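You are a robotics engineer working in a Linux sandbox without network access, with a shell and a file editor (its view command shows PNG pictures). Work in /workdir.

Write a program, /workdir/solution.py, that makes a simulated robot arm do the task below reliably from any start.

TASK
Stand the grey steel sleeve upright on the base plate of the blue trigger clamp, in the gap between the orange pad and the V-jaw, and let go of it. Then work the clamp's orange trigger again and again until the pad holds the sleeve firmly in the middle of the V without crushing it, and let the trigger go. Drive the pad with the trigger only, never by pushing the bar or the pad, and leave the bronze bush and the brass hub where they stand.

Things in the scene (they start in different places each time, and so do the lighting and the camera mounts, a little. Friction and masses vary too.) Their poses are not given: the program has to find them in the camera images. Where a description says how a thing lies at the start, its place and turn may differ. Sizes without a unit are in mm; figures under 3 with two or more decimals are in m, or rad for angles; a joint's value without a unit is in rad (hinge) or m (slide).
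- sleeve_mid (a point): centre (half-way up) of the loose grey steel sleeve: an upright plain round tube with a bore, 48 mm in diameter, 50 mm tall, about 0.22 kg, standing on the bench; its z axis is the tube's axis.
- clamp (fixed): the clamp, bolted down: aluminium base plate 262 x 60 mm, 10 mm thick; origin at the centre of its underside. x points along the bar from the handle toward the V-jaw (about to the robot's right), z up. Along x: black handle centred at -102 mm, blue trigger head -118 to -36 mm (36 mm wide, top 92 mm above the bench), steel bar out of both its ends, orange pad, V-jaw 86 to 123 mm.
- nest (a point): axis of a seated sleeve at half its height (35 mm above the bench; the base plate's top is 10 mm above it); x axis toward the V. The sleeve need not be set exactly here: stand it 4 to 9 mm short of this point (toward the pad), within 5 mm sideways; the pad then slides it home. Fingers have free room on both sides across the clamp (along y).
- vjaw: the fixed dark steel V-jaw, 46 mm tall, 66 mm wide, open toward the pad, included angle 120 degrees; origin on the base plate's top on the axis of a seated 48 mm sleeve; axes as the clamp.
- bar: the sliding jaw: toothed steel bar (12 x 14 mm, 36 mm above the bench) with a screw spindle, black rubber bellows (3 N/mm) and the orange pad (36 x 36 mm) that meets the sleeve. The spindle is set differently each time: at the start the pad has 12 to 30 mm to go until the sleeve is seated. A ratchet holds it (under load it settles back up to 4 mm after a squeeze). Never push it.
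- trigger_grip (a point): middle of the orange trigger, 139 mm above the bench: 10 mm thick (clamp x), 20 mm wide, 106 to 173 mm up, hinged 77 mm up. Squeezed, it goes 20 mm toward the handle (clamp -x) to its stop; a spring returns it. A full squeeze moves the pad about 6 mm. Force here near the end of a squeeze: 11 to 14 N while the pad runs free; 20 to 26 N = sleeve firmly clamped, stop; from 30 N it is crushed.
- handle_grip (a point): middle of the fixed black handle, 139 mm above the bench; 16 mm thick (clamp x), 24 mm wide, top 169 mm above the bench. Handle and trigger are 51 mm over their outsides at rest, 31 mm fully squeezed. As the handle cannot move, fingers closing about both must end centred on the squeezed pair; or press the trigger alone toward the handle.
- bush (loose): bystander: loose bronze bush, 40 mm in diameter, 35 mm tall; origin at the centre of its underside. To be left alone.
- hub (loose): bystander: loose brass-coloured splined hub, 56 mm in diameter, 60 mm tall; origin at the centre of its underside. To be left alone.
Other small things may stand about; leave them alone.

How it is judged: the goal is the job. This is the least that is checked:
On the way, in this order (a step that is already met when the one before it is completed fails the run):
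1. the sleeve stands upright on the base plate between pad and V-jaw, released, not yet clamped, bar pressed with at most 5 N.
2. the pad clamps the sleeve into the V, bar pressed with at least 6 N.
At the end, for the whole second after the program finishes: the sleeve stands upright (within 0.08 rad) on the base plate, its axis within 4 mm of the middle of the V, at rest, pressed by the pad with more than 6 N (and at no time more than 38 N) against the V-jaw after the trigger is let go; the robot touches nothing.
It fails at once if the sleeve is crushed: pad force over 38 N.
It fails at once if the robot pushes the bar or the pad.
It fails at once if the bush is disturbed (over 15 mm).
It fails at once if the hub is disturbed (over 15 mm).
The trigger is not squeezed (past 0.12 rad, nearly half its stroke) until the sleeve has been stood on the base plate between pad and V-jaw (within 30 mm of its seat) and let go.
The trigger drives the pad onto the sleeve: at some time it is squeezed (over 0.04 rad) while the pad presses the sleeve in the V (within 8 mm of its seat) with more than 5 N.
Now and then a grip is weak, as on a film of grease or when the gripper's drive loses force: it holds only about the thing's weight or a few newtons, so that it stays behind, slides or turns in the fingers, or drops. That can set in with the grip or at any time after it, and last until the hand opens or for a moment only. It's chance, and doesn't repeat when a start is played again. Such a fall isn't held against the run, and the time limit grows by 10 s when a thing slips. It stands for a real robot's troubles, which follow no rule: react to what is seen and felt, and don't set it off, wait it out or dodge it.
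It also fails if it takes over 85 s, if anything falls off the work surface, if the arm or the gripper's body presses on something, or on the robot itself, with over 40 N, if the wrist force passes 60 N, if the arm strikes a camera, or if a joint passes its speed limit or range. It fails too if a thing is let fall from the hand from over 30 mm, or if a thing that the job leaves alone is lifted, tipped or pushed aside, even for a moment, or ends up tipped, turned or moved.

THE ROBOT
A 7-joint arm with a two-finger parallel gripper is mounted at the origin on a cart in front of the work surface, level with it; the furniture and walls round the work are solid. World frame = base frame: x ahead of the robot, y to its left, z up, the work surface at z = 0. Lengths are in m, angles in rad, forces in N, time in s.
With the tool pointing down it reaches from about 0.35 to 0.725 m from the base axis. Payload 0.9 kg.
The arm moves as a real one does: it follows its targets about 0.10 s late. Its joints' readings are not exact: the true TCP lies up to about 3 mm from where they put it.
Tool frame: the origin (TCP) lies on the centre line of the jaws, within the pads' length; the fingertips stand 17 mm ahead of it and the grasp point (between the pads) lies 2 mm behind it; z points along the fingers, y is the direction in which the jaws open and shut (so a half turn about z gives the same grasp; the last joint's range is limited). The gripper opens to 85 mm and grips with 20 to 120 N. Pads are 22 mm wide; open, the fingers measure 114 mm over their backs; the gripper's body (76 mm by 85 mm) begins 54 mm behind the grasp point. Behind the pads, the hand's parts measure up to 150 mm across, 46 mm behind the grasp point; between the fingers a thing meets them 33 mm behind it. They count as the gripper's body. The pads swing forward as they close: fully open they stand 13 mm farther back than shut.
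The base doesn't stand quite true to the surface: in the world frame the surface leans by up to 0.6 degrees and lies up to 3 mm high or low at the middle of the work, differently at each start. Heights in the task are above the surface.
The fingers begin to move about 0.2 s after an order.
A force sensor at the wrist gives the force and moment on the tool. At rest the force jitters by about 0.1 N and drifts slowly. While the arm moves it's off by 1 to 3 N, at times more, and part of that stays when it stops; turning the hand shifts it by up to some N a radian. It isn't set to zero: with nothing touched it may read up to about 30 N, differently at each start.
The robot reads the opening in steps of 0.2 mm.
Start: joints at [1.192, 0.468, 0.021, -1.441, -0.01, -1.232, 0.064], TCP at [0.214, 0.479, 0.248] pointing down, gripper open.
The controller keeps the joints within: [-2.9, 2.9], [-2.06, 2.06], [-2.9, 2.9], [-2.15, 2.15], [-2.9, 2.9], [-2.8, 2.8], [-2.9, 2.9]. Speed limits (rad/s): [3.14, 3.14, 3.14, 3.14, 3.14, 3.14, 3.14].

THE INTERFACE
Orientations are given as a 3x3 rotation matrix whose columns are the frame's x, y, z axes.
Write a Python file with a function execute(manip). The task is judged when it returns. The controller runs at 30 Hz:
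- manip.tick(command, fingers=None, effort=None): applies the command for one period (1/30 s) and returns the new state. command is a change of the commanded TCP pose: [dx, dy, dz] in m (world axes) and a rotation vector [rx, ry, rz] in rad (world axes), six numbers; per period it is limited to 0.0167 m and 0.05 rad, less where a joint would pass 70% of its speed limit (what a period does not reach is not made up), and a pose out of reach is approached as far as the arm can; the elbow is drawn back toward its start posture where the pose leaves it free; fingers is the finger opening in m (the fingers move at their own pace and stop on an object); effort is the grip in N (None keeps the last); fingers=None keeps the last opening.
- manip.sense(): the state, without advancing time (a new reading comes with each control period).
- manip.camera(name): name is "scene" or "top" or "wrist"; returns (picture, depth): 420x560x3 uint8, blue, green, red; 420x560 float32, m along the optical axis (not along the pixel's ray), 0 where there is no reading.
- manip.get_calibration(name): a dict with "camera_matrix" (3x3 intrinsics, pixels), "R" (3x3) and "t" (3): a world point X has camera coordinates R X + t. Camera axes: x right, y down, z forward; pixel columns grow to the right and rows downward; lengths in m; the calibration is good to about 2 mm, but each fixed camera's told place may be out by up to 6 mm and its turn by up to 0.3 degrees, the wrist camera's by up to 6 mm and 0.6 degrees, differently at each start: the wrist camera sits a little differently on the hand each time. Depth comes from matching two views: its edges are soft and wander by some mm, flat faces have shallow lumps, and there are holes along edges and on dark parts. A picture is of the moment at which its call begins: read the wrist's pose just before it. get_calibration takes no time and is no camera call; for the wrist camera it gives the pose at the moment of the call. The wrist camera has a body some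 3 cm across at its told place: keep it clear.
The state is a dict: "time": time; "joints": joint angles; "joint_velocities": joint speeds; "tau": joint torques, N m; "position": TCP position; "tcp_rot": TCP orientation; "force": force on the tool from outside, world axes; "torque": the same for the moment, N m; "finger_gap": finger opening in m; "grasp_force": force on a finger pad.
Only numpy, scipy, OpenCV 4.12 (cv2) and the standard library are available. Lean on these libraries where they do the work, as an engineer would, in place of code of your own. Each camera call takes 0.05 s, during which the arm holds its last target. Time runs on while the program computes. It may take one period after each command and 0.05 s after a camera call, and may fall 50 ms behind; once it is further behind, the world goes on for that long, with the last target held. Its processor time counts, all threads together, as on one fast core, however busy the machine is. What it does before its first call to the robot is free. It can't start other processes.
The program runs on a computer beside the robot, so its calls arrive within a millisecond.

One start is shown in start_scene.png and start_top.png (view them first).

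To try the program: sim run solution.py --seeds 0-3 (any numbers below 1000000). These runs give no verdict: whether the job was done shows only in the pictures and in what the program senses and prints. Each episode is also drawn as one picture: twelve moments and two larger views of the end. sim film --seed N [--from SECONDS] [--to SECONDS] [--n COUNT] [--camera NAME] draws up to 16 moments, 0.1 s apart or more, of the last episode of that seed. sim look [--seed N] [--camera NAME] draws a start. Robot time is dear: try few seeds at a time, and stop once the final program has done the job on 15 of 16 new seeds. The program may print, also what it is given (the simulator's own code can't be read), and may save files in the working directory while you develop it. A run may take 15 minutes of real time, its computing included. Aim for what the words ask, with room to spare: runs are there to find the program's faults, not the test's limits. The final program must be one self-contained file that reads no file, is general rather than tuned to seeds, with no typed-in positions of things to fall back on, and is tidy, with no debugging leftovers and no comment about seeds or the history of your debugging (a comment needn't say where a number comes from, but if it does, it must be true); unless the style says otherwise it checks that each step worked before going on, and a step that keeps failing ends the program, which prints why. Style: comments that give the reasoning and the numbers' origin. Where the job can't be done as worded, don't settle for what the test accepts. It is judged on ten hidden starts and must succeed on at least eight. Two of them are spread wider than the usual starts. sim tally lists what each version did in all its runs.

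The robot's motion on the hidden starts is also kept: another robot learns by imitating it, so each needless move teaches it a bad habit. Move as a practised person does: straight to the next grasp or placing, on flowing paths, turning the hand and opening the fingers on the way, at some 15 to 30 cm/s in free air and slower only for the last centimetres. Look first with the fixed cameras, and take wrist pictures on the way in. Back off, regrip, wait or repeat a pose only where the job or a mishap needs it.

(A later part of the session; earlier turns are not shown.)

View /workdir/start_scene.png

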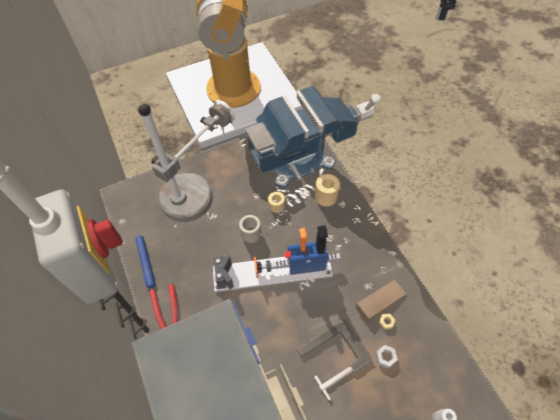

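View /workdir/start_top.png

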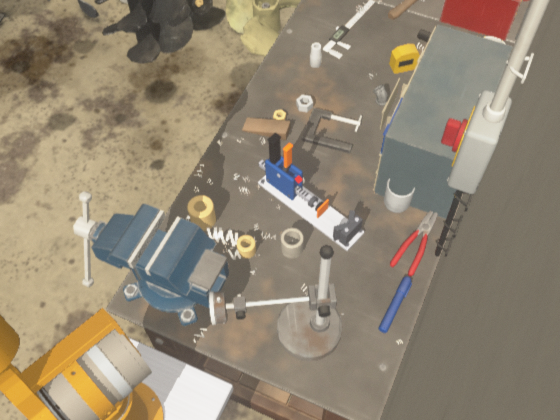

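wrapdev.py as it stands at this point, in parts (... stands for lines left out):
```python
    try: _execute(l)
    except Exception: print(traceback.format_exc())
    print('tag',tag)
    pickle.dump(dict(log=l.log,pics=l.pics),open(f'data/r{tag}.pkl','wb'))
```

```bash
cd /workdir; cat > solution.py <<'E'
"""Stand the steel sleeve in the trigger clamp, then work the trigger until it is held.

1. The two fixed cameras give the clamp, the sleeve and a height map of the clutter.
2. The wrist camera, set true against the fingers it sees, refines them on the way in.
3. The sleeve is carried to the gap and lowered until the wrist feels the plate.
   If it slips in the fingers the aim is corrected; if it is lost it is fetched again.
4. One fingertip presses the trigger, stroke by stroke, until the force on that finger
   says the sleeve is firmly clamped.

Lengths are in m, angles in rad, forces in N. Sizes are the task's unless marked "measured".
A pose is (x, y, z, yaw, pitch, roll); with all angles zero the fingers point straight down.
"""
import cv2
import numpy as np
from scipy import interpolate, ndimage, optimize
from scipy.spatial.transform import Rotation

DT = 1 / 30
UP = np.array([0.0, 0.0, 1.0])

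SLEEVE_RADIUS, SLEEVE_HEIGHT = 0.024, 0.050
RIM_RADIUS = 0.0215       # middle of the wall; the bore is 38 mm across (measured)
PLATE_TOP = 0.010
V_APEX = 0.1017           # clamp x where the V's faces meet (measured)
NEST = V_APEX - SLEEVE_RADIUS / np.sin(np.pi / 3)
TRIGGER_REST = -0.064     # clamp x of the trigger's middle: handle's back -110 + 51 - 5 mm
TRIGGER_STOP = -0.079     # clamp x of its face when squeezed: -110 + 31 mm
GRASP_HEIGHT = 0.034      # TCP above the sleeve's foot: its weight hangs below the pads


class Failure(Exception):
    """The job cannot go on; the message says why."""


class Mishap(Exception):
    """The sleeve is not where it should be, and has to be found again."""


def turn(yaw):
    return Rotation.from_rotvec(yaw * UP).as_matrix()


def tool_rotation(angles):
    """Tool axes for (yaw, pitch, roll). Yaw is the heading of tool x, the camera's side."""
    angles = np.asarray(angles, float)
    matrices = Rotation.from_euler("ZYX", angles.reshape(-1, 3)).as_matrix() * [1, -1, -1]
    return matrices.reshape(*angles.shape, 3)


def wrap(angle):
    return (angle + np.pi) % (2 * np.pi) - np.pi


def ease(u):
    u = np.clip(u, 0, 1)
    return u * u * (3 - 2 * u)


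# ---------------------------------------------------------------- pictures

class View:
    """One picture, as world points with their colours, and the hand's pose at that moment."""

    def __init__(self, manip, name, mount_error=(0, 0, 0), step=1):
        state, calibration = manip.sense(), manip.get_calibration(name)
        self.image, self.depth = manip.camera(name)
        self.tcp, self.tcp_rot = state["position"], state["tcp_rot"]
        self.to_pixels = calibration["camera_matrix"] @ calibration["R"]
        self.eye = -calibration["R"].T @ calibration["t"] - self.tcp_rot @ mount_error
        self.pixels = v, u = tuple(step * i for i in np.nonzero(self.depth[::step, ::step] > 0))
        rays = np.c_[u, v, np.ones(len(u))] @ np.linalg.inv(self.to_pixels).T
        self.points = self.eye + rays * self.depth[v, u, None]

    def project(self, points):
        """Pixel rows, columns and depths of world points."""
        c = (points - self.eye) @ self.to_pixels.T
        return c[..., 1] / c[..., 2], c[..., 0] / c[..., 2], c[..., 2]

    def hsv(self):
        return cv2.cvtColor(self.image, cv2.COLOR_BGR2HSV)[self.pixels]

    def tool_points(self):
        return (self.points - self.tcp) @ self.tcp_rot

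    def crisp(self):
        """False for points smeared into the air behind a nearer edge."""
        nearest = cv2.erode(np.where(self.depth > 0, self.depth, np.float32(9)), np.ones((9, 9)))
        return (self.depth - nearest)[self.pixels] < 0.035

    def sees_through(self, points):
        v, u, depth = self.project(points)
        nearest = cv2.erode(self.depth, np.ones((7, 7)))      # allows for the calibration error
        return ndimage.map_coordinates(nearest, [v, u], order=0) > depth + 0.03


def find_mount_error(view):
    """How far the wrist camera's points are shifted in the tool frame.

    The open fingers are a gauge: the pads' inner faces are symmetric about y = 0, their
    sides lie at x = 11 mm, and a face of each knuckle lies at z = -48 mm (measured).
    """
    points = view.tool_points()
    x, y, z = points[np.linalg.norm(points, axis=1) < 0.11].T

    def middle(values):
        if len(values) < 30:
            raise Failure("the wrist camera does not show the open fingers")
        return np.median(values)

    pads = (z > -0.026) & (z < -0.006)
    inner = pads & (np.abs(x) < 0.005) & (np.abs(np.abs(y) - 0.043) < 0.010)
    dy = (middle(y[inner & (y > 0)]) + middle(y[inner & (y < 0)])) / 2
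    out = np.abs(y - dy)
    dx = middle(x[pads & (out > 0.0445) & (out < 0.048)]) - 0.011
    knuckle = (np.abs(z + 0.05) < 0.011) & (out > 0.054) & (out < 0.061) & (np.abs(x - dx) < 0.004)
    return np.array([dx, dy, middle(z[knuckle]) + 0.048])


# ---------------------------------------------------------------- the clamp

def clamp_faces():
    """Flat faces of the clamp as (centre, normal, in-plane axes, half sizes).

    Each is trimmed by a few mm, since the depth is soft along edges.
    """
    X, Y, Z = np.eye(3)
    faces = [((0.030, 0, PLATE_TOP), Z, X, 0.050, 0.025),      # plate
             ((0.111, 0, 0.056), Z, X, 0.007, 0.020),          # top of the V-jaw
             ((-0.102, 0, 0.169), Z, X, 0.005, 0.009),         # top of the handle
             ((-0.094, 0, 0.132), X, Y, 0.009, 0.032),         # handle, toward the trigger
             ((-0.110, 0, 0.132), -X, Y, 0.009, 0.032)]        # handle, back
    for side in (-1, 1):
        along = np.array([-0.5, side * np.sqrt(0.75), 0])      # outward along one V face
        faces += [(V_APEX * X + 0.015 * along + 0.033 * Z,
                   np.array([-np.sqrt(0.75), -side * 0.5, 0]), along, 0.012, 0.017),
                  ((-0.077, side * 0.018, 0.052), side * Y, X, 0.035, 0.032),   # head, side
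                  ((-0.036, side * 0.011, 0.062), X, Y, 0.003, 0.022),          # head, front
                  ((-0.102, side * 0.012, 0.132), side * Y, X, 0.005, 0.032),   # handle, side
                  ((0.025, side * 0.030, 0.005), side * Y, X, 0.055, 0.002)]    # plate, edge
    return [(np.array(c), n, np.array([a, np.cross(n, a)]), np.array(half))
            for c, n, a, *half in faces]


class Clamp:
    """The clamp's pose, improved by each wrist picture that shows some of it."""

    FACES = clamp_faces()

    def __init__(self, origin, yaw):
        self.origin, self.yaw = origin, yaw
        self.doubt = np.array([0.008, 0.008, 0.005, 0.05])     # x, y, z, yaw in its own frame

    def world(self, x, y, z):
        return self.origin + turn(self.yaw) @ [x, y, z]

    def local(self, points):
        return (points - self.origin) @ turn(self.yaw)

    def refine(self, view, sleeve):
        """Point-to-plane fit of the faces; what the picture doesn't show stays as it was.

        Points on the hand, and on the sleeve with its foot at `sleeve`, are left out.
        """
        points = self.local(view.points)
        points = points[np.all(np.abs(points - [0, 0, 0.085]) < [0.14, 0.048, 0.095], axis=1)
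                        & (view.tool_points()[:, 2] > 0.018)]
        offset = points - self.local(sleeve)
        points = points[(np.hypot(offset[:, 0], offset[:, 1]) > 0.036) | (offset[:, 2] < -0.01)]
        eye = self.local(view.eye)
        # The plate's low edges are blurred into ramps that show from either side.
        faces = [f for f in self.FACES if f[1] @ (eye - f[0]) > 0.004 or f[0][2] < PLATE_TOP]
        prior = np.diag(self.doubt ** -2.0)
        shift = np.zeros(4)
        for gate in np.geomspace(np.clip(2.5 * self.doubt[:2].max(), 0.004, 0.012), 0.002, 7):
            local = (points - shift[:3]) @ turn(shift[3])
            information, pull = prior.copy(), -prior @ shift
            for centre, normal, axes, half in faces:
                miss = local @ normal - centre @ normal
                near = np.flatnonzero(np.abs(miss) < gate)
                near = near[np.all(np.abs((local[near] - centre) @ axes.T) < half, axis=1)]
                p, miss = local[near], miss[near]
                J = np.c_[np.tile(normal, (len(p), 1)), p[:, 0] * normal[1] - p[:, 1] * normal[0]]
                # A face's points share their lumps: all together count as one 0.5 mm reading.
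                w = (1 - (miss / gate) ** 2) ** 2 / (len(p) + 30) / 0.0005 ** 2
                information += J.T @ (w[:, None] * J)
                pull += J.T @ (w * miss)
            shift += np.linalg.solve(information, pull)
        self.origin, self.yaw = self.world(*shift[:3]), self.yaw + shift[3]
        # Arm and camera err differently at the next pose, so some doubt always remains.
        self.doubt = np.hypot(np.sqrt(np.diag(np.linalg.inv(information))),
                              [0.0015, 0.0015, 0.0015, 0.008])


# ---------------------------------------------------------------- the bench

class Bench:
    """What the fixed cameras show: points with their heights above the bench."""

    CELL = 0.004
    CORNER = np.array([0.10, -0.50])      # the mapped area covers the arm's reach
    SHAPE = (190, 270)
    LEVEL = 0.005                         # height step of the clearance maps

    def __init__(self, manip):
        self.views = [View(manip, name) for name in ("top", "scene")]
        parts = []
        for view, other in zip(self.views, self.views[::-1]):
            keep = self.covers(view.points) & (view.points[:, 2] > -0.03)
            points = view.points[keep]
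            solid = view.crisp()[keep] & ~other.sees_through(points)
            parts.append((self.levelled(points), view.hsv()[keep], solid))
        self.points, self.hsv, self.solid = map(np.concatenate, zip(*parts))

    @staticmethod
    def levelled(points):
        """The points less the plane of the bench, which takes out the camera's height error."""
        low = points[(points[:, 2] < 0.025) & (points[:, 0] > 0.3)][::7]
        A = np.c_[low[:, :2], np.ones(len(low))]
        plane = np.array([0, 0, np.median(low[:, 2])])
        for band in (0.010, 0.006, 0.005):
            on = np.abs(low[:, 2] - A @ plane) < band
            plane = np.linalg.lstsq(A[on], low[on, 2], rcond=None)[0]
        return points - np.outer(points[:, :2] @ plane[:2] + plane[2], UP)

    def covers(self, points):
        index = (points[:, :2] - self.CORNER) / self.CELL
        return np.all((index >= 0) & (index < self.SHAPE), axis=1)

    def cells(self, points):
        index = ((points[..., :2] - self.CORNER) / self.CELL).astype(int)
        return tuple(np.moveaxis(np.clip(index, 0, np.array(self.SHAPE) - 1), -1, 0))

    def centre(self, flat_index):
        index = np.array(np.unravel_index(flat_index, self.SHAPE)).T
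        return self.CORNER + (index + 0.5) * self.CELL

    def count(self, points, outer, inner=0.0):
        """For each cell, how many of the points lie in a ring about it."""
        flat = np.ravel_multi_index(self.cells(points), self.SHAPE)
        tally = np.bincount(flat, minlength=np.prod(self.SHAPE)).reshape(self.SHAPE)
        n = int(outer / self.CELL)
        r = self.CELL * np.hypot(*np.mgrid[-n:n + 1, -n:n + 1])
        return cv2.filter2D(tally.astype(np.float32), -1, ((r >= inner) & (r <= outer)) * 1.0,
                            borderType=cv2.BORDER_CONSTANT)

    def cluster(self, points, radius, weight=1.0):
        """The points of the densest spot."""
        peak = self.centre(np.argmax(self.count(points, 0.75 * radius) * weight))
        return points[np.linalg.norm(points[:, :2] - peak, axis=1) < radius]

    def find_clamp(self):
        """The trigger is the orange thing above something blue; the pad gives the direction."""
        points, z = self.points, self.points[:, 2]
        hue, saturation, _ = self.hsv.T
        # Measured: the head has hue 105-110; the orange parts hue 9-17, more saturated than brass.
        head = points[(hue > 100) & (hue < 120) & (saturation > 100) & (z > 0.04) & (z < 0.10)]
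        orange = (hue > 4) & (hue < 19) & (saturation > 130)
        trigger = self.cluster(points[orange & (z > 0.11) & (z < 0.18)], 0.025, self.count(head, 0.045))
        if len(trigger) < 15:
            raise Failure("the fixed cameras do not show the clamp's trigger")
        trigger = trigger[:, :2].mean(axis=0)
        beside = np.abs(np.linalg.norm(points[:, :2] - trigger, axis=1) - 0.095) < 0.035
        pad = self.cluster(points[orange & beside & (z > 0.02) & (z < 0.06)], 0.025)
        if len(pad) < 10:
            raise Failure("the fixed cameras do not show the clamp's pad")
        along = pad[:, :2].mean(axis=0) - trigger
        along /= np.linalg.norm(along)
        return Clamp(np.r_[trigger - TRIGGER_REST * along, 0], np.arctan2(along[1], along[0]))

    def find_sleeve(self):
        """Foot of the upright sleeve.

        Depth proposes free-standing grey things of its height; colour, which is much
        sharper, picks the one whose top is a bright ring of the right size.
        """
        points, z, grey = self.points, self.points[:, 2], self.hsv[:, 1] < 85
        score = (self.count(points[(z > 0.030) & (z < 0.058) & grey], 0.027)
                 - self.count(points[z > 0.030], 0.040, 0.032)
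                 - self.count(points[z > 0.065], 0.027)) / (self.count(points, 0.027) + 60)
        peaks = np.flatnonzero((score == ndimage.maximum_filter(score, 9)) & (score > 0.05))
        best, found = 0.1, None           # measured contrast: sleeve 0.35 to 0.5, hub 0.2
        for xy in self.centre(peaks[np.argsort(-score.flat[peaks])[:10]]):
            contrast, centres = map(np.array, zip(*(self.ring(view, xy) for view in self.views)))
            if contrast.max() > best:     # one camera may have something in its way
                best, found = contrast.max(), np.r_[np.average(centres, 0, contrast ** 2), 0]
        if found is None:
            raise Failure("the fixed cameras do not show the sleeve")
        return found

    @staticmethod
    def ring(view, guess):
        """Best rim near a guess: (how far it outshines bore and bench, its centre)."""
        centres = guess + np.mgrid[-8:9, -8:9].reshape(2, -1).T * 0.0018
        angles = np.linspace(0, 2 * np.pi, 20, endpoint=False)
        rings = np.multiply.outer([0.015, RIM_RADIUS, 0.029], np.c_[np.cos(angles), np.sin(angles)])
        xy = centres[:, None, None] + rings
        v, u, _ = view.project(np.concatenate([xy, np.full_like(xy[..., :1], SLEEVE_HEIGHT)], -1))
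        # Blue channel: bright on steel, dull on brass.
        light = np.log(ndimage.map_coordinates(view.image[..., 0], [v, u], float, order=1) + 10)
        contrast = np.median(light[:, 1] - np.maximum(light[:, 0], light[:, 2]), axis=1)
        return max(contrast.max(), 0.0), centres[contrast.argmax()]

    def map_clutter(self, clamp, sleeve):
        """Heights of all but the sleeve, and per level the distance to anything taller."""
        points = self.points[self.solid & (self.points[:, 2] > 0.014)]
        x, y, _ = clamp.local(points).T
        points = points[((np.abs(x) > 0.145) | (np.abs(y) > 0.042))
                        & (np.linalg.norm(points[:, :2] - sleeve[:2], axis=1) > 0.040)
                        & (np.linalg.norm(points[:, :2] - self.views[0].tcp[:2], axis=1) > 0.15)]
        height = np.zeros(self.SHAPE)
        np.maximum.at(height, self.cells(points), points[:, 2])
        self.height = ndimage.rank_filter(height, -3, size=3)       # lone cells are noise
        # The clamp is drawn from its sizes, as its thin parts show badly in depth.
        xy = self.centre(np.arange(height.size))
        x, y, _ = clamp.local(np.c_[xy, np.zeros(len(xy))]).T
        for x0, x1, half_width, top in ((-0.165, 0.038, 0.018, 0.054),     # bar and pad
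                                        (0.086, 0.123, 0.033, 0.056),      # V-jaw
                                        (-0.118, -0.028, 0.018, 0.092),    # head
                                        (-0.110, -0.057, 0.012, 0.173)):   # handle and trigger
            inside = ((x > x0) & (x < x1) & (np.abs(y) < half_width)).reshape(self.SHAPE)
            self.height[inside] = np.maximum(self.height[inside], top)
        self.room = self.CELL * np.array([
            cv2.distanceTransform((self.height <= level).astype(np.uint8), cv2.DIST_L2, 5)
            for level in np.arange(0, 0.45, self.LEVEL)])

    def clearance(self, positions, rotations, parts):
        """Least side room of the hand's parts from whatever reaches to 8 mm below them."""
        centres = positions[..., None, :] + parts[:, :3] @ np.swapaxes(rotations, -1, -2)
        lean = np.sqrt(np.maximum(1 - rotations[..., 2, 2:] ** 2, 0))
        bottom = centres[..., 2] - parts[:, 3] * lean - 0.008
        level = np.clip((bottom / self.LEVEL).astype(int), 0, len(self.room) - 1)
        return np.min(self.room[(level, *self.cells(centres))] - parts[:, 3], axis=-1)


def hand_parts(gap, loaded=False):
    """The hand as discs in the tool frame (x, y, z, radius), each the underside of a part."""
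    parts = [(0, 0, z, 0.048) for z in (-0.05, -0.11, -0.17, -0.23, -0.29)]     # body, wrist
    parts += [(0.045, 0.004, -0.100, 0.025), (0.072, 0.008, -0.100, 0.024)]     # bracket, camera
    for side in (-1, 1):
        parts += [(0, side * (gap / 2 + 0.005), 0.012, 0.013),                  # finger
                  (0, side * (gap / 2 + 0.010), -0.022, 0.018),                 # knuckle
                  (0, side * (gap / 4 + 0.035), -0.040, 0.020)]                 # linkage
    return np.array(parts + [(0, 0, GRASP_HEIGHT, SLEEVE_RADIUS)] * loaded)


# ---------------------------------------------------------------- the sleeve, from the wrist

def sight_upright(view, guess):
    """Foot of the upright sleeve within 15 mm of a guess, or None if it isn't there."""
    points = view.points - guess
    points = points[(np.hypot(points[:, 0], points[:, 1]) < 0.042)
                    & (np.abs(points[:, 2] - SLEEVE_HEIGHT) < 0.010)]
    # Vote for the ring, so that the V-jaw or a neighbour cannot draw the fit away.
    centres = np.mgrid[-7:8, -7:8].reshape(2, -1).T * 0.002
    sample = points[::len(points) // 300 + 1, :2]
    votes = np.abs(np.linalg.norm(sample - centres[:, None], axis=2) - RIM_RADIUS) < 0.003
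    centre = centres[votes.sum(axis=1).argmax()]
    rim = points[np.abs(np.linalg.norm(points[:, :2] - centre, axis=1) - RIM_RADIUS) < 0.004]
    if len(rim) < 30:
        return None
    top = np.percentile(rim[:, 2], 70)
    rim = rim[np.abs(rim[:, 2] - top) < 0.003, :2]
    sectors = np.unique(np.floor(np.arctan2(*(rim - centre).T) * 6 / np.pi))
    in_bore = np.linalg.norm(points[:, :2] - centre, axis=1) < 0.012
    if len(sectors) < 9 or in_bore.sum() > 0.1 * len(rim):     # 9 of 12 sectors, and hollow
        return None
    fit = optimize.least_squares(lambda c: np.linalg.norm(rim - c, axis=1) - RIM_RADIUS, centre)
    return guess + np.r_[fit.x, top - SLEEVE_HEIGHT]


def sight_lying(view, guess):
    """(middle, heading of the axis) of the sleeve lying near a guess, or None."""
    points = view.points[view.crisp()]
    points = points[(np.linalg.norm(points[:, :2] - guess[:2], axis=1) < 0.042)
                    & (np.abs(points[:, 2] - guess[2] - 0.042) < 0.012)]
    if len(points) < 60:
        return None

    def off_wall(c):
        across = (points[:, :2] - guess[:2]) @ [-np.sin(c[0]), np.cos(c[0])] - c[1]
        return np.hypot(across, points[:, 2] - c[2]) - SLEEVE_RADIUS

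    fit = min((optimize.least_squares(off_wall, [heading, 0, guess[2] + SLEEVE_RADIUS],
                                      loss="cauchy", f_scale=0.001, x_scale=[1, 0.02, 0.02])
               for heading in np.arange(4) * np.pi / 4), key=lambda f: f.cost)
    heading, across, z = fit.x
    on_wall = np.abs(fit.fun) < 0.0015
    if on_wall.mean() < 0.55:
        return None
    along = np.percentile((points[on_wall] - guess) @ turn(heading)[:, 0], [3, 97]).mean()
    return np.r_[guess[:2], z] + turn(heading) @ [along, across, 0], heading


def sight_held(view):
    """The held sleeve as (its foot in the tool frame, its lean), or None if it doesn't show.

    The pads fix it in tool y and can only let it turn about y, so the line of its wall
    and the height of its rim tell all.
    """
    x, y, z = view.tool_points().T
    front = (np.abs(y) < 0.016) & (x > 0.008) & (x < 0.045) & (z > -0.036) & (z < 0.060)
    if front.sum() < 100:
        return None
    x, y, z = x[front], y[front], z[front]
    top = np.percentile(z, 15)            # the rim's flat top has about a third of these points
    wall = (z > top + 0.008) & (z < top + 0.036)
    if wall.sum() < 30:
        return None
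    axis_x = x[wall] - np.sqrt(SLEEVE_RADIUS ** 2 - y[wall] ** 2)
    offset, slope = optimize.least_squares(lambda c: c[0] + c[1] * z[wall] - axis_x,
                                           [0, 0], loss="cauchy", f_scale=0.001).x
    lean = np.arctan(slope)
    foot = top + RIM_RADIUS * np.sin(lean) + SLEEVE_HEIGHT * np.cos(lean)
    return np.array([offset + slope * foot, 0, foot]), lean


# ---------------------------------------------------------------- motion

def yaw_in_range(position, yaw):
    """With the tool down the last joint is azimuth - yaw; keep 0.2 rad off its limit."""
    return np.abs(np.arctan2(position[1], position[0]) - yaw) < 2.7


def shortfall(clearance):
    """Cost, in m of extra path, of having less than 20 mm of room."""
    return 1500 * np.clip(0.020 - clearance, 0, 0.06) ** 2


def plan_route(bench, start, goal, parts, rise, descent):
    """The shortest smooth arch with room for the hand, as rows of poses.

    It leaves straight up for `rise` and arrives straight down for `descent`; the hand
    turns in between. Arches of several heights and sideways bows are compared.
    """
    a, b = start[:3] + rise * UP, goal[:3] + descent * UP
    side = np.cross(UP, b - a)
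    side /= np.linalg.norm(side) + 1e-9
    lifts = np.array([0.0, 0.02, 0.045, 0.08, 0.13, 0.19, 0.26])
    lift_a, lift_b, bow = (grid.reshape(-1, 1) for grid in np.meshgrid(
        lifts + (0.02 if rise else 0), lifts + 0.025, [0, -0.04, 0.04, -0.08, 0.08]))
    over_a, over_b = a + lift_a * UP, b + lift_b * UP
    controls = np.stack(np.broadcast_arrays(
        a, over_a, 0.7 * over_a + 0.3 * over_b + bow * side,
        0.3 * over_a + 0.7 * over_b + bow * side, over_b, b))
    spline = interpolate.BSpline(np.r_[0, 0, 0, np.linspace(0, 1, 4), 1, 1, 1], controls, 3)
    u = np.linspace(0, 1, 121)
    arches = spline(u)
    angles = start[3:] + np.outer(ease(u / 0.92), goal[3:] - start[3:])
    steps = np.linalg.norm(np.diff(arches[::4], axis=0), axis=2)
    room = bench.clearance(arches[2::4], tool_rotation(angles[2::4, None]), parts)
    best = np.argmin(np.sum(steps * (1 + 30 * shortfall(room)), axis=0))
    return np.vstack([start, np.c_[arches[:, best], angles], goal])


class Arm:
    """Keeps the commanded pose and plays routes at a person's pace."""

    SPEED, TURN_RATE, ACCELERATION = 0.27, 1.25, 0.8

    def __init__(self, manip):
        self.manip = manip
        self.state = manip.sense()
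        self.rotation = self.state["tcp_rot"]
        angles = Rotation.from_matrix(self.rotation * [1, -1, -1]).as_euler("ZYX")
        self.pose = self.goal = np.r_[self.state["position"], angles]
        self.opening = self.effort = None
        self.usual_force = self.state["force"]
        self.mount_error = find_mount_error(View(manip, "wrist"))

    def look(self):
        return View(self.manip, "wrist", self.mount_error, step=2)

    def push(self):
        """Force on the tool beyond the sensor's wandering zero."""
        return self.state["force"] - self.usual_force

    def tick(self, pose=None):
        """One period toward a pose, or holding still.

        Steps stay under the controller's limits, since it doesn't make up what it cuts off.
        """
        pose = self.pose if pose is None else pose
        move = pose[:3] - self.pose[:3]
        spin = Rotation.from_matrix(tool_rotation(pose[3:]) @ self.rotation.T).as_rotvec()
        move *= min(1, 0.015 / (np.linalg.norm(move) + 1e-12))
        spin *= min(1, 0.048 / (np.linalg.norm(spin) + 1e-12))
        self.pose = np.r_[self.pose[:3] + move, pose[3:]]
        self.rotation = Rotation.from_rotvec(spin).as_matrix() @ self.rotation
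        self.usual_force = self.usual_force + np.clip(0.2 * self.push(), -0.4, 0.4)
        self.state = self.manip.tick(np.r_[move, spin], self.opening, self.effort)
        return self.state

    def wait(self, done, seconds):
        """Hold still until done(state); False if the time runs out first."""
        return any(done(self.tick()) for _ in range(round(seconds / DT)))

    def timing(self, route, creep):
        """The route in 1 mm steps: poses, times, and distances still to go."""
        # A turn on the spot counts as 20 mm a radian, so that it too has some length.
        steps = np.linalg.norm(np.diff(route, axis=0) * np.repeat([1, 0.02], 3), axis=1)
        along = np.r_[0, np.cumsum(steps + 1e-9)]
        s, ds = np.linspace(0, along[-1], int(along[-1] / 0.001) + 3, retstep=True)
        path = interpolate.make_interp_spline(along, route, k=1)(s)
        slope = ndimage.gaussian_filter1d(np.gradient(path, ds, axis=0), 4, axis=0, mode="nearest")
        bend = np.linalg.norm(np.gradient(slope[:, :3], ds, axis=0), axis=1)
        left = s[-1] - s
        speed = np.minimum.reduce([
            np.full_like(s, self.SPEED),
            self.TURN_RATE / (np.linalg.norm(slope[:, 3:], axis=1) + 1e-9),
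            np.sqrt(1.2 / (bend + 1e-9)),                                   # 1.2 m/s2 sideways
            np.sqrt(0.015 ** 2 + 2 * 0.3 * np.maximum(left - creep, 0))])   # braking at 0.3 m/s2
        speed[0] = 0.01
        gain = 2 * self.ACCELERATION * s
        squared = np.minimum.accumulate(speed ** 2 - gain) + gain
        speed = np.sqrt(np.minimum.accumulate((squared + gain)[::-1])[::-1] - gain)
        return path, np.r_[0, np.cumsum(2 * ds / (speed[1:] + speed[:-1]))], left

    def follow(self, route, creep=0.0):
        """Play a route, yielding the distances gone and still to go after each period.

        The caller may move self.goal as better sightings come in: the path bends to it.
        The last `creep` of the way is taken at 15 mm/s, to meet something gently.
        """
        path, times, lefts = self.timing(route, creep)
        self.goal = route[-1].copy()
        wanted, shift = np.zeros(6), np.zeros(6)
        t, left, clock = 0.0, lefts[0], self.manip.sense()["time"]
        while t < times[-1] or np.linalg.norm(self.pose[:3] - self.goal[:3]) > 0.0003:
            wanted += 0.3 * (self.goal - route[-1] - wanted)
            shift += 0.3 * (wanted - shift)
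            # Close to the goal, a large correction is made before going further in.
            pending = np.linalg.norm((self.goal - route[-1] - shift)[:3])
            pace = np.clip(1.6 - pending / 0.005, 0.1, 1) if left < 0.08 else 1
            # Part of the time a picture took is made up, which evens out the hitch.
            t += pace * DT + 0.3 * min(self.manip.sense()["time"] - clock, 0.06)
            clock = self.tick(np.array([np.interp(t, times, c) for c in path.T]) + shift)["time"]
            if np.linalg.norm(self.push()) > 30:
                self.halt()
                raise Failure("the hand ran into something")
            left = np.interp(t, times, lefts)
            yield lefts[0] - left, left

    def halt(self):
        """Take the target back to where the hand is, so that it stops pressing."""
        self.tick(np.r_[self.state["position"], self.pose[3:]])

    def run(self, route):
        for _ in self.follow(route):
            pass

    def rise(self, height):
        self.run(np.array([self.pose, self.pose + np.r_[height * UP, 0, 0, 0]]))


# ---------------------------------------------------------------- the job

class Job:
    APPROACH_GAP = 0.070      # 11 mm beside the sleeve for each finger
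    FULL_GAP = 0.085
    GRIP = 50.0
    SET_SHORT = 0.006         # within the 4 to 9 mm asked; 6 mm or more stay to the pad

    def __init__(self, manip):
        self.manip = manip
        self.arm = Arm(manip)
        self.bench = Bench(manip)
        self.clamp = self.bench.find_clamp()
        self.sleeve = self.bench.find_sleeve()      # its foot, as last known
        self.bench.map_clutter(self.clamp, self.sleeve)

    def spot(self):
        return self.clamp.world(NEST - self.SET_SHORT, 0, PLATE_TOP)

    def placing_yaw(self):
        """Jaws across the clamp; the camera toward the handle unless the last joint forbids."""
        yaw = wrap(self.clamp.yaw + np.pi)
        return yaw if yaw_in_range(self.spot(), yaw) else wrap(self.clamp.yaw)

    def route(self, goal, parts, rise, descent):
        return plan_route(self.bench, self.arm.pose, goal, parts, rise, descent)

    def roomiest(self, poses, costs):
        """Of several poses, the cheapest once the room on the way down to it is counted."""
        column = poses[:, :3] + np.arange(0, 0.10, 0.01)[:, None, None] * UP
        room = self.bench.clearance(column, tool_rotation(poses[:, 3:]), hand_parts(self.APPROACH_GAP))
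        costs = np.where(yaw_in_range(poses.T, poses[:, 3]), costs + shortfall(room.min(axis=0)), np.inf)
        return poses[np.argmin(costs)]

    # ------------------------------------------------------------ the sleeve

    def close(self):
        """Close on the sleeve, and check that the fingers stopped at its width."""
        self.arm.opening, self.arm.effort = 0.040, self.GRIP
        self.arm.wait(lambda s: s["grasp_force"] > 0.5 * self.GRIP or s["finger_gap"] < 0.042, 0.8)
        if abs(self.arm.state["finger_gap"] - 2 * SLEEVE_RADIUS) > 0.004:
            raise Mishap("the fingers did not close on the sleeve")

    def release(self):
        self.arm.opening = self.APPROACH_GAP
        if not self.arm.wait(lambda s: s["finger_gap"] > 0.053, 2.0):
            raise Failure("the fingers do not open")

    def pick(self):
        arm = self.arm
        # The sleeve is round: take it at the yaw that has room and needs the least turning.
        yaws = self.placing_yaw() + np.arange(-36, 37) * np.pi / 18
        poses = np.array([np.r_[self.sleeve + GRASP_HEIGHT * UP, yaw, 0, 0] for yaw in yaws])
        goal = self.roomiest(poses, 0.08 * np.abs(yaws - arm.pose[3])
                             + 0.12 * np.abs(yaws - self.placing_yaw()))
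        arm.opening = self.APPROACH_GAP
        if np.linalg.norm(arm.pose[:2] - goal[:2]) < 0.01 and abs(arm.pose[3] - goal[3]) < 0.5:
            route, looks, sighted = np.array([arm.pose, goal]), [], True     # just found below
        else:
            route = self.route(goal, hand_parts(self.APPROACH_GAP), 0, 0.05)
            looks, sighted = [0.19, 0.10], False
        for _, left in arm.follow(route):
            if looks and left < looks[0]:
                looks.pop(0)
                view = arm.look()
                self.clamp.refine(view, self.sleeve)
                seen = sight_upright(view, self.sleeve)
                if seen is not None:
                    self.sleeve, sighted = seen, True
                    arm.goal[:3] = seen + GRASP_HEIGHT * UP
                if not (looks or sighted):
                    raise Mishap("the wrist camera does not show the sleeve")
            if left < 0.003:
                arm.opening, arm.effort = 0.040, self.GRIP      # they start 0.2 s later
        self.close()

    def check_hold(self):
        if self.arm.state["finger_gap"] < 0.044:
            self.sleeve = np.r_[self.arm.state["position"][:2], self.sleeve[2]]
            raise Mishap("the sleeve slipped out of the fingers")

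    def place(self):
        """Carry the sleeve to the gap and let go of it on the plate."""
        arm = self.arm
        foot, lean = GRASP_HEIGHT * UP, 0.0         # in the tool frame, until a picture tells

        def aim():
            """4 mm too deep: it is the touch of the plate that ends the move."""
            angles = [yaw, lean if abs(lean) > 0.04 else 0, 0]
            return np.r_[self.spot() - 0.004 * UP - tool_rotation(angles) @ foot, angles]

        def inspect():
            nonlocal foot, lean
            view = arm.look()
            foot, lean = sight_held(view) or (foot, lean)
            self.clamp.refine(view, view.tcp + view.tcp_rot @ foot)

        yaw = self.placing_yaw()
        for _ in range(3):
            # Straight down for the last 52 mm, as the V-jaw stands 46 mm above the plate.
            route = self.route(aim(), hand_parts(2 * SLEEVE_RADIUS, loaded=True), 0.02, 0.052)
            next_look, last_look, weak = 0.05, False, False
            for gone, left in arm.follow(route, creep=0.007):
                self.check_hold()
                # A slide shows only in pictures: look now and then, after a dip of the
                # grip, and once more just above the gap.
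                was_weak, weak = weak, arm.state["grasp_force"] < 0.7 * self.GRIP
                above_gap = left < 0.08 and not last_look
                if above_gap or (was_weak and not weak) or (gone > next_look and left > 0.115):
                    next_look, last_look = gone + 0.10, last_look or above_gap
                    inspect()
                    arm.goal = aim()
                if left < 0.06 and arm.push()[2] > (3.5 if left < 0.012 else 7):
                    break
            arm.halt()
            if left > 0.007:                        # met early: it slid down, or it's on an edge
                inspect()
            self.sleeve = arm.state["position"] + arm.state["tcp_rot"] @ foot
            if self.sleeve[2] - self.spot()[2] < 0.005:
                return self.release()
        raise Failure("the sleeve does not go into the gap")

    def in_gap(self, foot):
        """Whether a sleeve stands on the plate where the pad will slide it into the V."""
        x, y, z = self.clamp.local(foot)
        return -0.016 < x - NEST < 0.003 and abs(y) < 0.006 and abs(z - PLATE_TOP) < 0.006

    # ------------------------------------------------------------ after a mishap

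    def stray(self, points):
        """Bench point under the biggest thing that the first map doesn't have, or None."""
        known = ndimage.maximum_filter(self.bench.height, 3)[self.bench.cells(points)]
        z = points[:, 2] - self.clamp.origin[2]
        new = points[self.bench.covers(points) & (z > 0.03) & (z < 0.075) & (known < 0.025)]
        new = self.bench.cluster(new, 0.036)
        if len(np.unique(np.c_[self.bench.cells(new)], axis=0)) < 30:     # a quarter of its outline
            return None
        guess = np.r_[np.percentile(new[:, :2], [5, 95], axis=0).mean(axis=0), self.clamp.origin[2]]
        x, y, _ = self.clamp.local(guess)
        return guess + PLATE_TOP * UP * (abs(x) < 0.131 and abs(y) < 0.030)

    def sight_anywhere(self):
        """(foot, None) if the wrist camera shows the sleeve upright, (middle, heading) if lying."""
        view = self.arm.look()
        stray = self.stray(view.points[view.crisp()])
        for guess in (self.sleeve, self.spot(), stray):
            foot = None if guess is None else sight_upright(view, guess)
            if foot is not None:
                return foot, None
        return None if stray is None else sight_lying(view, stray)

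    def find_again(self):
        """Leave the lost sleeve standing, with self.sleeve at its foot."""
        arm = self.arm
        arm.opening = self.APPROACH_GAP
        arm.wait(lambda s: s["finger_gap"] > 0.068, 0.8)
        last = None
        for _ in range(12):
            seen = self.sight_anywhere()
            if seen is None:
                if arm.pose[2] > 0.19:              # the view from here is wide, yet empty
                    survey = Bench(self.manip)
                    stray = self.stray(survey.points[survey.solid] + self.clamp.origin[2] * UP)
                    self.sleeve = self.sleeve if stray is None else stray
                over = np.r_[self.sleeve[:2], 0.23, arm.pose[3], 0, 0]
                arm.run(self.route(over, hand_parts(self.APPROACH_GAP), 0.03, -0.025))
            elif last is None or np.linalg.norm(seen[0] - last[0]) > 0.002:
                arm.wait(lambda s: False, 0.15)     # it may still be rocking or rolling
            elif seen[1] is None:
                self.sleeve = seen[0]
                return
            else:
                self.stand_up(*seen)
                seen = None
            last = seen
        raise Failure("the sleeve cannot be found standing or lying at rest")

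    def stand_up(self, middle, heading):
        """Take the lying sleeve with the hand leaning along it, and lean the other way.

        1.2 rad of turn leaves it 0.37 rad from upright, well within the 0.76 rad
        (atan 24/25) from which it rights itself when let go.
        """
        arm, turn_by = self.arm, 1.2
        poses = np.array([np.r_[middle + 0.003 * UP, heading + k * np.pi, pitch, 0]
                          for k in range(-2, 3) for pitch in (-0.6, -0.4, 0.4, 0.6)])
        grasp = self.roomiest(poses, 0.05 * np.abs(poses[:, 3] - arm.pose[3]) - np.abs(poses[:, 4]))
        arm.run(self.route(grasp, hand_parts(self.APPROACH_GAP), 0, 0.05))
        self.close()
        # Put it down nearby, where the bench has 60 mm of room all round.
        xy = self.bench.centre(np.flatnonzero(self.bench.room[0, :] > 0.06))
        xy = xy[np.abs(np.linalg.norm(xy, axis=1) - 0.53) < 0.10]
        xy = xy[np.argsort(np.linalg.norm(xy - middle[:2], axis=1))[:400:20]]
        height = 0.5 * SLEEVE_HEIGHT * np.sin(turn_by) + SLEEVE_RADIUS * np.cos(turn_by)
        pitch = grasp[4] - np.sign(grasp[4]) * turn_by
        poses = np.array([np.r_[place, self.clamp.origin[2] + height - 0.005, grasp[3] + yaw, pitch, 0]
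                          for place in xy for yaw in np.linspace(-1.5, 1.5, 7)])
        down = self.roomiest(poses, np.linalg.norm(poses[:, :4] - grasp[:4], axis=1) * 0.3)
        route = self.route(down, hand_parts(2 * SLEEVE_RADIUS, loaded=True), 0.02, 0.03)
        for _, left in arm.follow(route, creep=0.012):
            self.check_hold()
            if left < 0.02 and arm.push()[2] > 3.5:
                break
        arm.halt()
        self.release()
        self.sleeve = np.r_[down[:2], self.clamp.origin[2]]
        over = np.r_[down[:2], 0.16, down[3], 0, 0]
        arm.run(self.route(over, hand_parts(self.APPROACH_GAP), 0.05, -0.025))

    # ------------------------------------------------------------ the trigger
    # The trigger is pressed alone, by one finger of the open hand. That finger's pad then
    # carries the whole load and reads it without the wrist sensor's errors, whereas a
    # second finger on the handle would share it.

    FINGERTIP = np.array([0, 0.0427, 0.004])    # inner edge of the open finger, tool frame
    TIP_HOME = -0.052         # clamp x: 6 mm clear of the trigger's top (measured)
    # Measured: each newton on the sleeve adds 0.39 N at the trigger, and the bellows bottom
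    # out 10.6 N above the free-running force. 9 N above it is 20 to 23 N in the task's
    # terms and 23 N on the sleeve: 11 N stay after the worst settling, 15 N short of crushing.
    FIRM = 9.0

    def reach_trigger(self):
        """Bring the open hand astride handle and trigger, checking the sleeve on the way."""
        arm = self.arm

        def aim():
            # The trigger leans out 0.08 rad at rest (measured). Rolled further than that, the
            # finger touches with its tip only, at the 139 mm for which the forces are given.
            angles = [wrap(self.clamp.yaw + np.pi / 2), 0, 0.13]
            tip = self.clamp.world(self.TIP_HOME, 0, 0.139)
            return np.r_[tip - tool_rotation(angles) @ self.FINGERTIP, angles]

        looks, standing = [0.17, 0.075], False
        for gone, left in arm.follow(self.route(aim(), hand_parts(self.FULL_GAP), 0.035, 0.035)):
            if gone > 0.05:
                arm.opening = self.FULL_GAP
            if looks and left < looks[0]:
                looks.pop(0)
                view = arm.look()
                self.clamp.refine(view, self.sleeve)
                arm.goal = aim()
                seen = sight_upright(view, self.sleeve)
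                standing = standing or (seen is not None and self.in_gap(seen))
                if not (looks or standing):
                    raise Mishap("the sleeve does not stand in the gap")

    def work_trigger(self):
        arm = self.arm
        home, inward = arm.pose.copy(), -turn(self.clamp.yaw)[:, 0]
        zero = arm.state["force"]

        def feel(command):
            """Aim `command` beyond home; returns the hand's true travel and the trigger force."""
            state = arm.tick(home + np.r_[command * inward, 0, 0, 0])
            if np.linalg.norm(state["force"] - zero) > 32:
                arm.run(np.array([arm.pose, home]))
                raise Failure("something other than the trigger resists the finger")
            # grasp_force is the mean of the two pads (measured), and one of them is idle.
            return (state["position"] - home[:3]) @ inward, 2 * state["grasp_force"]

        def press(end, limit, top_speed, overrun=0.0):
            """Press until the travel or the force is reached, slowing on nearing either.

            The arm yields about 0.4 mm a newton (measured), so the true travel is watched.
            """
            command, speed, trace = (arm.pose - home)[:3] @ inward, 0.0, []
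            while command < end + 0.016:
                travel, force = feel(command)
                trace.append((travel, force))
                if travel > end + overrun or force > limit(trace):
                    break
                near = min(6 * (end - travel), 0.006 * (limit(trace) - force) if not overrun else 1)
                speed = min(speed + 0.6 * DT, np.clip(near, 0.010, top_speed))
                command += speed * DT
            return np.array(trace).T

        def let_back(rest):
            """Return until the trigger is free, so that the pawl takes a fresh bite."""
            command = (arm.pose - home)[:3] @ inward
            for u in np.arange(1, 22) / 13:
                travel, _ = feel(command + (rest - command) * ease(u))
                if u >= 1 and travel < rest + 0.003:
                    break

        # The pad has 12 mm or more to go, so the first stroke runs free: it shows where the
        # trigger begins and ends, and the force of spring and friction.
        end = self.TIP_HOME - TRIGGER_STOP

        def free_force(trace):
            late = [force for travel, force in trace if end - 0.011 < travel < end - 0.003]
            return np.median(late) if len(late) > 2 else 14.0

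        travel, force = press(end, lambda trace: free_force(trace) + 3.5, 0.05, overrun=0.005)
        free = free_force(zip(travel, force))
        if not 6 < free < 16 or travel[-1] < end - 0.005:
            let_back(0)
            raise Failure(f"the first stroke did not feel like the trigger ({free:.0f} N)")
        rest, end = max(travel[np.argmax(force > 1)] - 0.004, 0), travel[-1] - 0.0012
        load = 0.0
        for _ in range(10):
            let_back(rest)
            # A bar already under load is met hard, so such a stroke is slow from its start.
            top_speed = np.clip(0.007 * (self.FIRM - load), 0.02, 0.06)
            travel, force = press(end, lambda _: free + self.FIRM, top_speed)
            load = force[-2:].mean() - free
            print('stroke', len(force), round(travel[-1], 4), round(end, 4), round(free, 1), force[-6:].round(1))
            # The bellows stiffen gradually; a jump at the very end is only the trigger's stop.
            if travel[-1] > end - 0.003:
                load = min(load, np.median(force[travel > end - 0.005]) - free + 1.5)
            if load > self.FIRM - 0.8:
                let_back(0)
                return free + load
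        let_back(0)
        raise Failure("the pad does not tighten on the sleeve")

    # ------------------------------------------------------------ all of it

    def load_clamp(self):
        """Get the sleeve standing in the gap and the hand to the trigger."""
        for attempt in range(5):
            try:
                if attempt:
                    self.find_again()
                if not self.in_gap(self.sleeve):
                    self.pick()
                    self.place()
                return self.reach_trigger()
            except Mishap as mishap:
                print(f"At {self.arm.state['time']:.1f} s {mishap}.")
        raise Failure("the sleeve could not be stood in the clamp in five tries")

    def run(self):
        self.load_clamp()
        force = self.work_trigger()
        self.arm.rise(0.05)                         # clear of the trigger, with the V in view
        view = self.arm.look()
        seen = sight_upright(view, self.clamp.world(NEST, 0, PLATE_TOP))
        # From this side the camera itself may be 3 mm out.
        if seen is None or np.hypot(*(self.clamp.local(seen)[:2] - [NEST, 0])) > 0.006:
            raise Failure("the clamp is tight, but the sleeve is not seen in the middle of the V")
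        print(f"Sleeve clamped, with {force:.1f} N on the trigger.")


def execute(manip):
    try:
        Job(manip).run()
    except Failure as failure:
        print(f"Stopped: {failure}.")
E
cat > wrapdev.py <<'E'

_execute = execute
def _spy(name):
    f=globals()[name]
    def g(v,*a):
        r=f(v,*a); j=_J[0] if _J else None
        if name=='sight_upright' and r is not None and j is not None and abs(j.clamp.local(r)[1])<.03: print(' ',name,'rel nest',(j.clamp.local(r)-[NEST,0,0])*1e3)
        elif name=='sight_upright' and r is not None: print(' ',name,r,(r-a[0])*1e3)
        elif name=='sight_held' and r is not None: print(' ',name,r[0]*1e3,round(r[1],3))
        else: print(' ',name,r)
        return r
    globals()[name]=g
for _n in('sight_upright','sight_held','sight_lying'): _spy(_n)
_J=[]; _run=Job.run
def _r(s): _J.append(s); _run(s)
Job.run=_r
def execute(manip):
    import pickle, traceback
    np.set_printoptions(precision=3, suppress=True)
    class L:
        log=[]; pics=[]
        def sense(s): return manip.sense()
        def get_calibration(s,n): return manip.get_calibration(n)
        def camera(s,n):
            st,c=manip.sense(),manip.get_calibration(n); r=manip.camera(n); s.pics.append((n,st,(c,)+tuple(r))); return r
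        def tick(s,c,f=None,e=None):
            st=manip.tick(c,f,e); s.log.append((np.array(c),f,e,st)); return st
    l=L(); tag='%06d'%(abs(manip.get_calibration('top')['t'][0])*1e7%1e6)
    try: _execute(l)
    except Exception: print(traceback.format_exc())
    print('tag',tag)
    pickle.dump(dict(log=l.log,pics=l.pics),open(f'data/r{tag}.pkl','wb'))
E
cat > v.py <<'E'
from off import *
import solution as c, time
ims=[]
for s in [f's{i}' for i in range(8)]:
    d=load(s); t=time.time(); j=c.Job(M(d)); t0=time.time()-t; b=j.bench; R=[]
    class Stop(Exception): pass
    def follow(route,creep=0):
        R.append(route); j.arm.pose=route[-1].copy(); p,T,l=j.arm.timing(route,creep)
        parts=[c.hand_parts(.07),c.hand_parts(.048,True),c.hand_parts(.085)][len(R)-1]
        room=b.clearance(p[:,:3],c.tool_rotation(p[:,3:]),parts)
        print('  len %.2f T %.1f zmax %.3f yaw %.2f room(all) %.0f room(mid) %.0f'%(l[0],T[-1],p[:,2].max(),p[-1,3],room.min()*1e3,room[25:-70].min()*1e3),'cpu %.3f'%(time.time()-t)); raise Stop
    j.arm.follow=follow; print(s,round(t0,2))
    for f in(j.pick,j.place,j.reach_trigger):
        t=time.time()
        try:f()
        except Stop:pass
    h=cv2.resize(cv2.applyColorMap((b.height*700).clip(0,255).astype(np.uint8),cv2.COLORMAP_TURBO),None,fx=4,fy=4,interpolation=0)
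    px=lambda p:((p[...,:2]-b.CORNER)*1000)[...,::-1].astype(np.int32)
    for r,col in zip(R,[(255,255,255),(0,0,255),(255,0,255)]): cv2.polylines(h,[np.ascontiguousarray(px(r))],False,col,2)
    g=R[0][-1]
    for p in c.hand_parts(.07): cv2.circle(h,tuple(px(g[:3]+c.tool_rotation(g[3:])@p[:3]).tolist()),int(p[3]*1000),(255,255,255))
    ims.append(h[100:660,130:760][::-1,::-1])
cv2.imwrite('a.png',np.vstack([np.hstack(ims[i:i+3]) for i in (0,3,5)]))
E
python3 v.py
```

View /workdir/a.png

```text
s0 0.82
  len 0.61 T 2.8 zmax 0.255 yaw 2.44 room(all) 9 room(mid) 28 cpu 0.016
  len 0.39 T 2.7 zmax 0.175 yaw 1.22 room(all) -2 room(mid) 17 cpu 0.012
  len 0.47 T 2.7 zmax 0.300 yaw -0.35 room(all) -4 room(mid) 13 cpu 0.010
s1 0.76
  len 0.82 T 3.6 zmax 0.248 yaw 1.55 room(all) 13 room(mid) 28 cpu 0.020
  len 0.32 T 2.3 zmax 0.175 yaw 2.07 room(all) -4 room(mid) 20 cpu 0.016
  len 0.47 T 2.7 zmax 0.300 yaw 0.50 room(all) -2 room(mid) 13 cpu 0.016
s2 0.56
  len 0.67 T 3.1 zmax 0.248 yaw 1.63 room(all) 26 room(mid) 33 cpu 0.020
  len 0.33 T 2.4 zmax 0.175 yaw 1.63 room(all) -4 room(mid) 47 cpu 0.016
  len 0.47 T 2.7 zmax 0.300 yaw 0.06 room(all) -1 room(mid) 13 cpu 0.016
s3 0.41
  len 0.78 T 3.5 zmax 0.248 yaw 1.36 room(all) 21 room(mid) 60 cpu 0.017
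  len 0.35 T 2.4 zmax 0.175 yaw 1.36 room(all) -7 room(mid) 22 cpu 0.013
  len 0.47 T 2.7 zmax 0.300 yaw -0.21 room(all) -4 room(mid) 13 cpu 0.013
s4 0.44
  len 0.63 T 2.9 zmax 0.248 yaw 1.00 room(all) 18 room(mid) 18 cpu 0.018
  len 0.44 T 2.7 zmax 0.175 yaw 1.00 room(all) -4 room(mid) 16 cpu 0.017
  len 0.47 T 2.7 zmax 0.300 yaw -0.57 room(all) -2 room(mid) 12 cpu 0.015
s5 0.58
  len 0.70 T 3.2 zmax 0.248 yaw 1.71 room(all) 19 room(mid) 34 cpu 0.030
  len 0.35 T 2.4 zmax 0.175 yaw 1.18 room(all) -6 room(mid) 26 cpu 0.020
  len 0.47 T 2.7 zmax 0.300 yaw -0.39 room(all) -2 room(mid) 13 cpu 0.019
s6 0.63
  len 0.88 T 3.8 zmax 0.248 yaw 1.90 room(all) 17 room(mid) 17 cpu 0.019
  len 0.37 T 2.5 zmax 0.175 yaw 1.90 room(all) -6 room(mid) 17 cpu 0.015
  len 0.47 T 2.7 zmax 0.300 yaw 0.33 room(all) -4 room(mid) 10 cpu 0.014
s7 0.5
  len 0.61 T 2.8 zmax 0.248 yaw 0.47 room(all) 18 room(mid) 19 cpu 0.031
  len 0.35 T 2.4 zmax 0.175 yaw 0.99 room(all) -4 room(mid) 11 cpu 0.026
  len 0.47 T 2.7 zmax 0.300 yaw -0.58 room(all) -2 room(mid) 12 cpu 0.027
```

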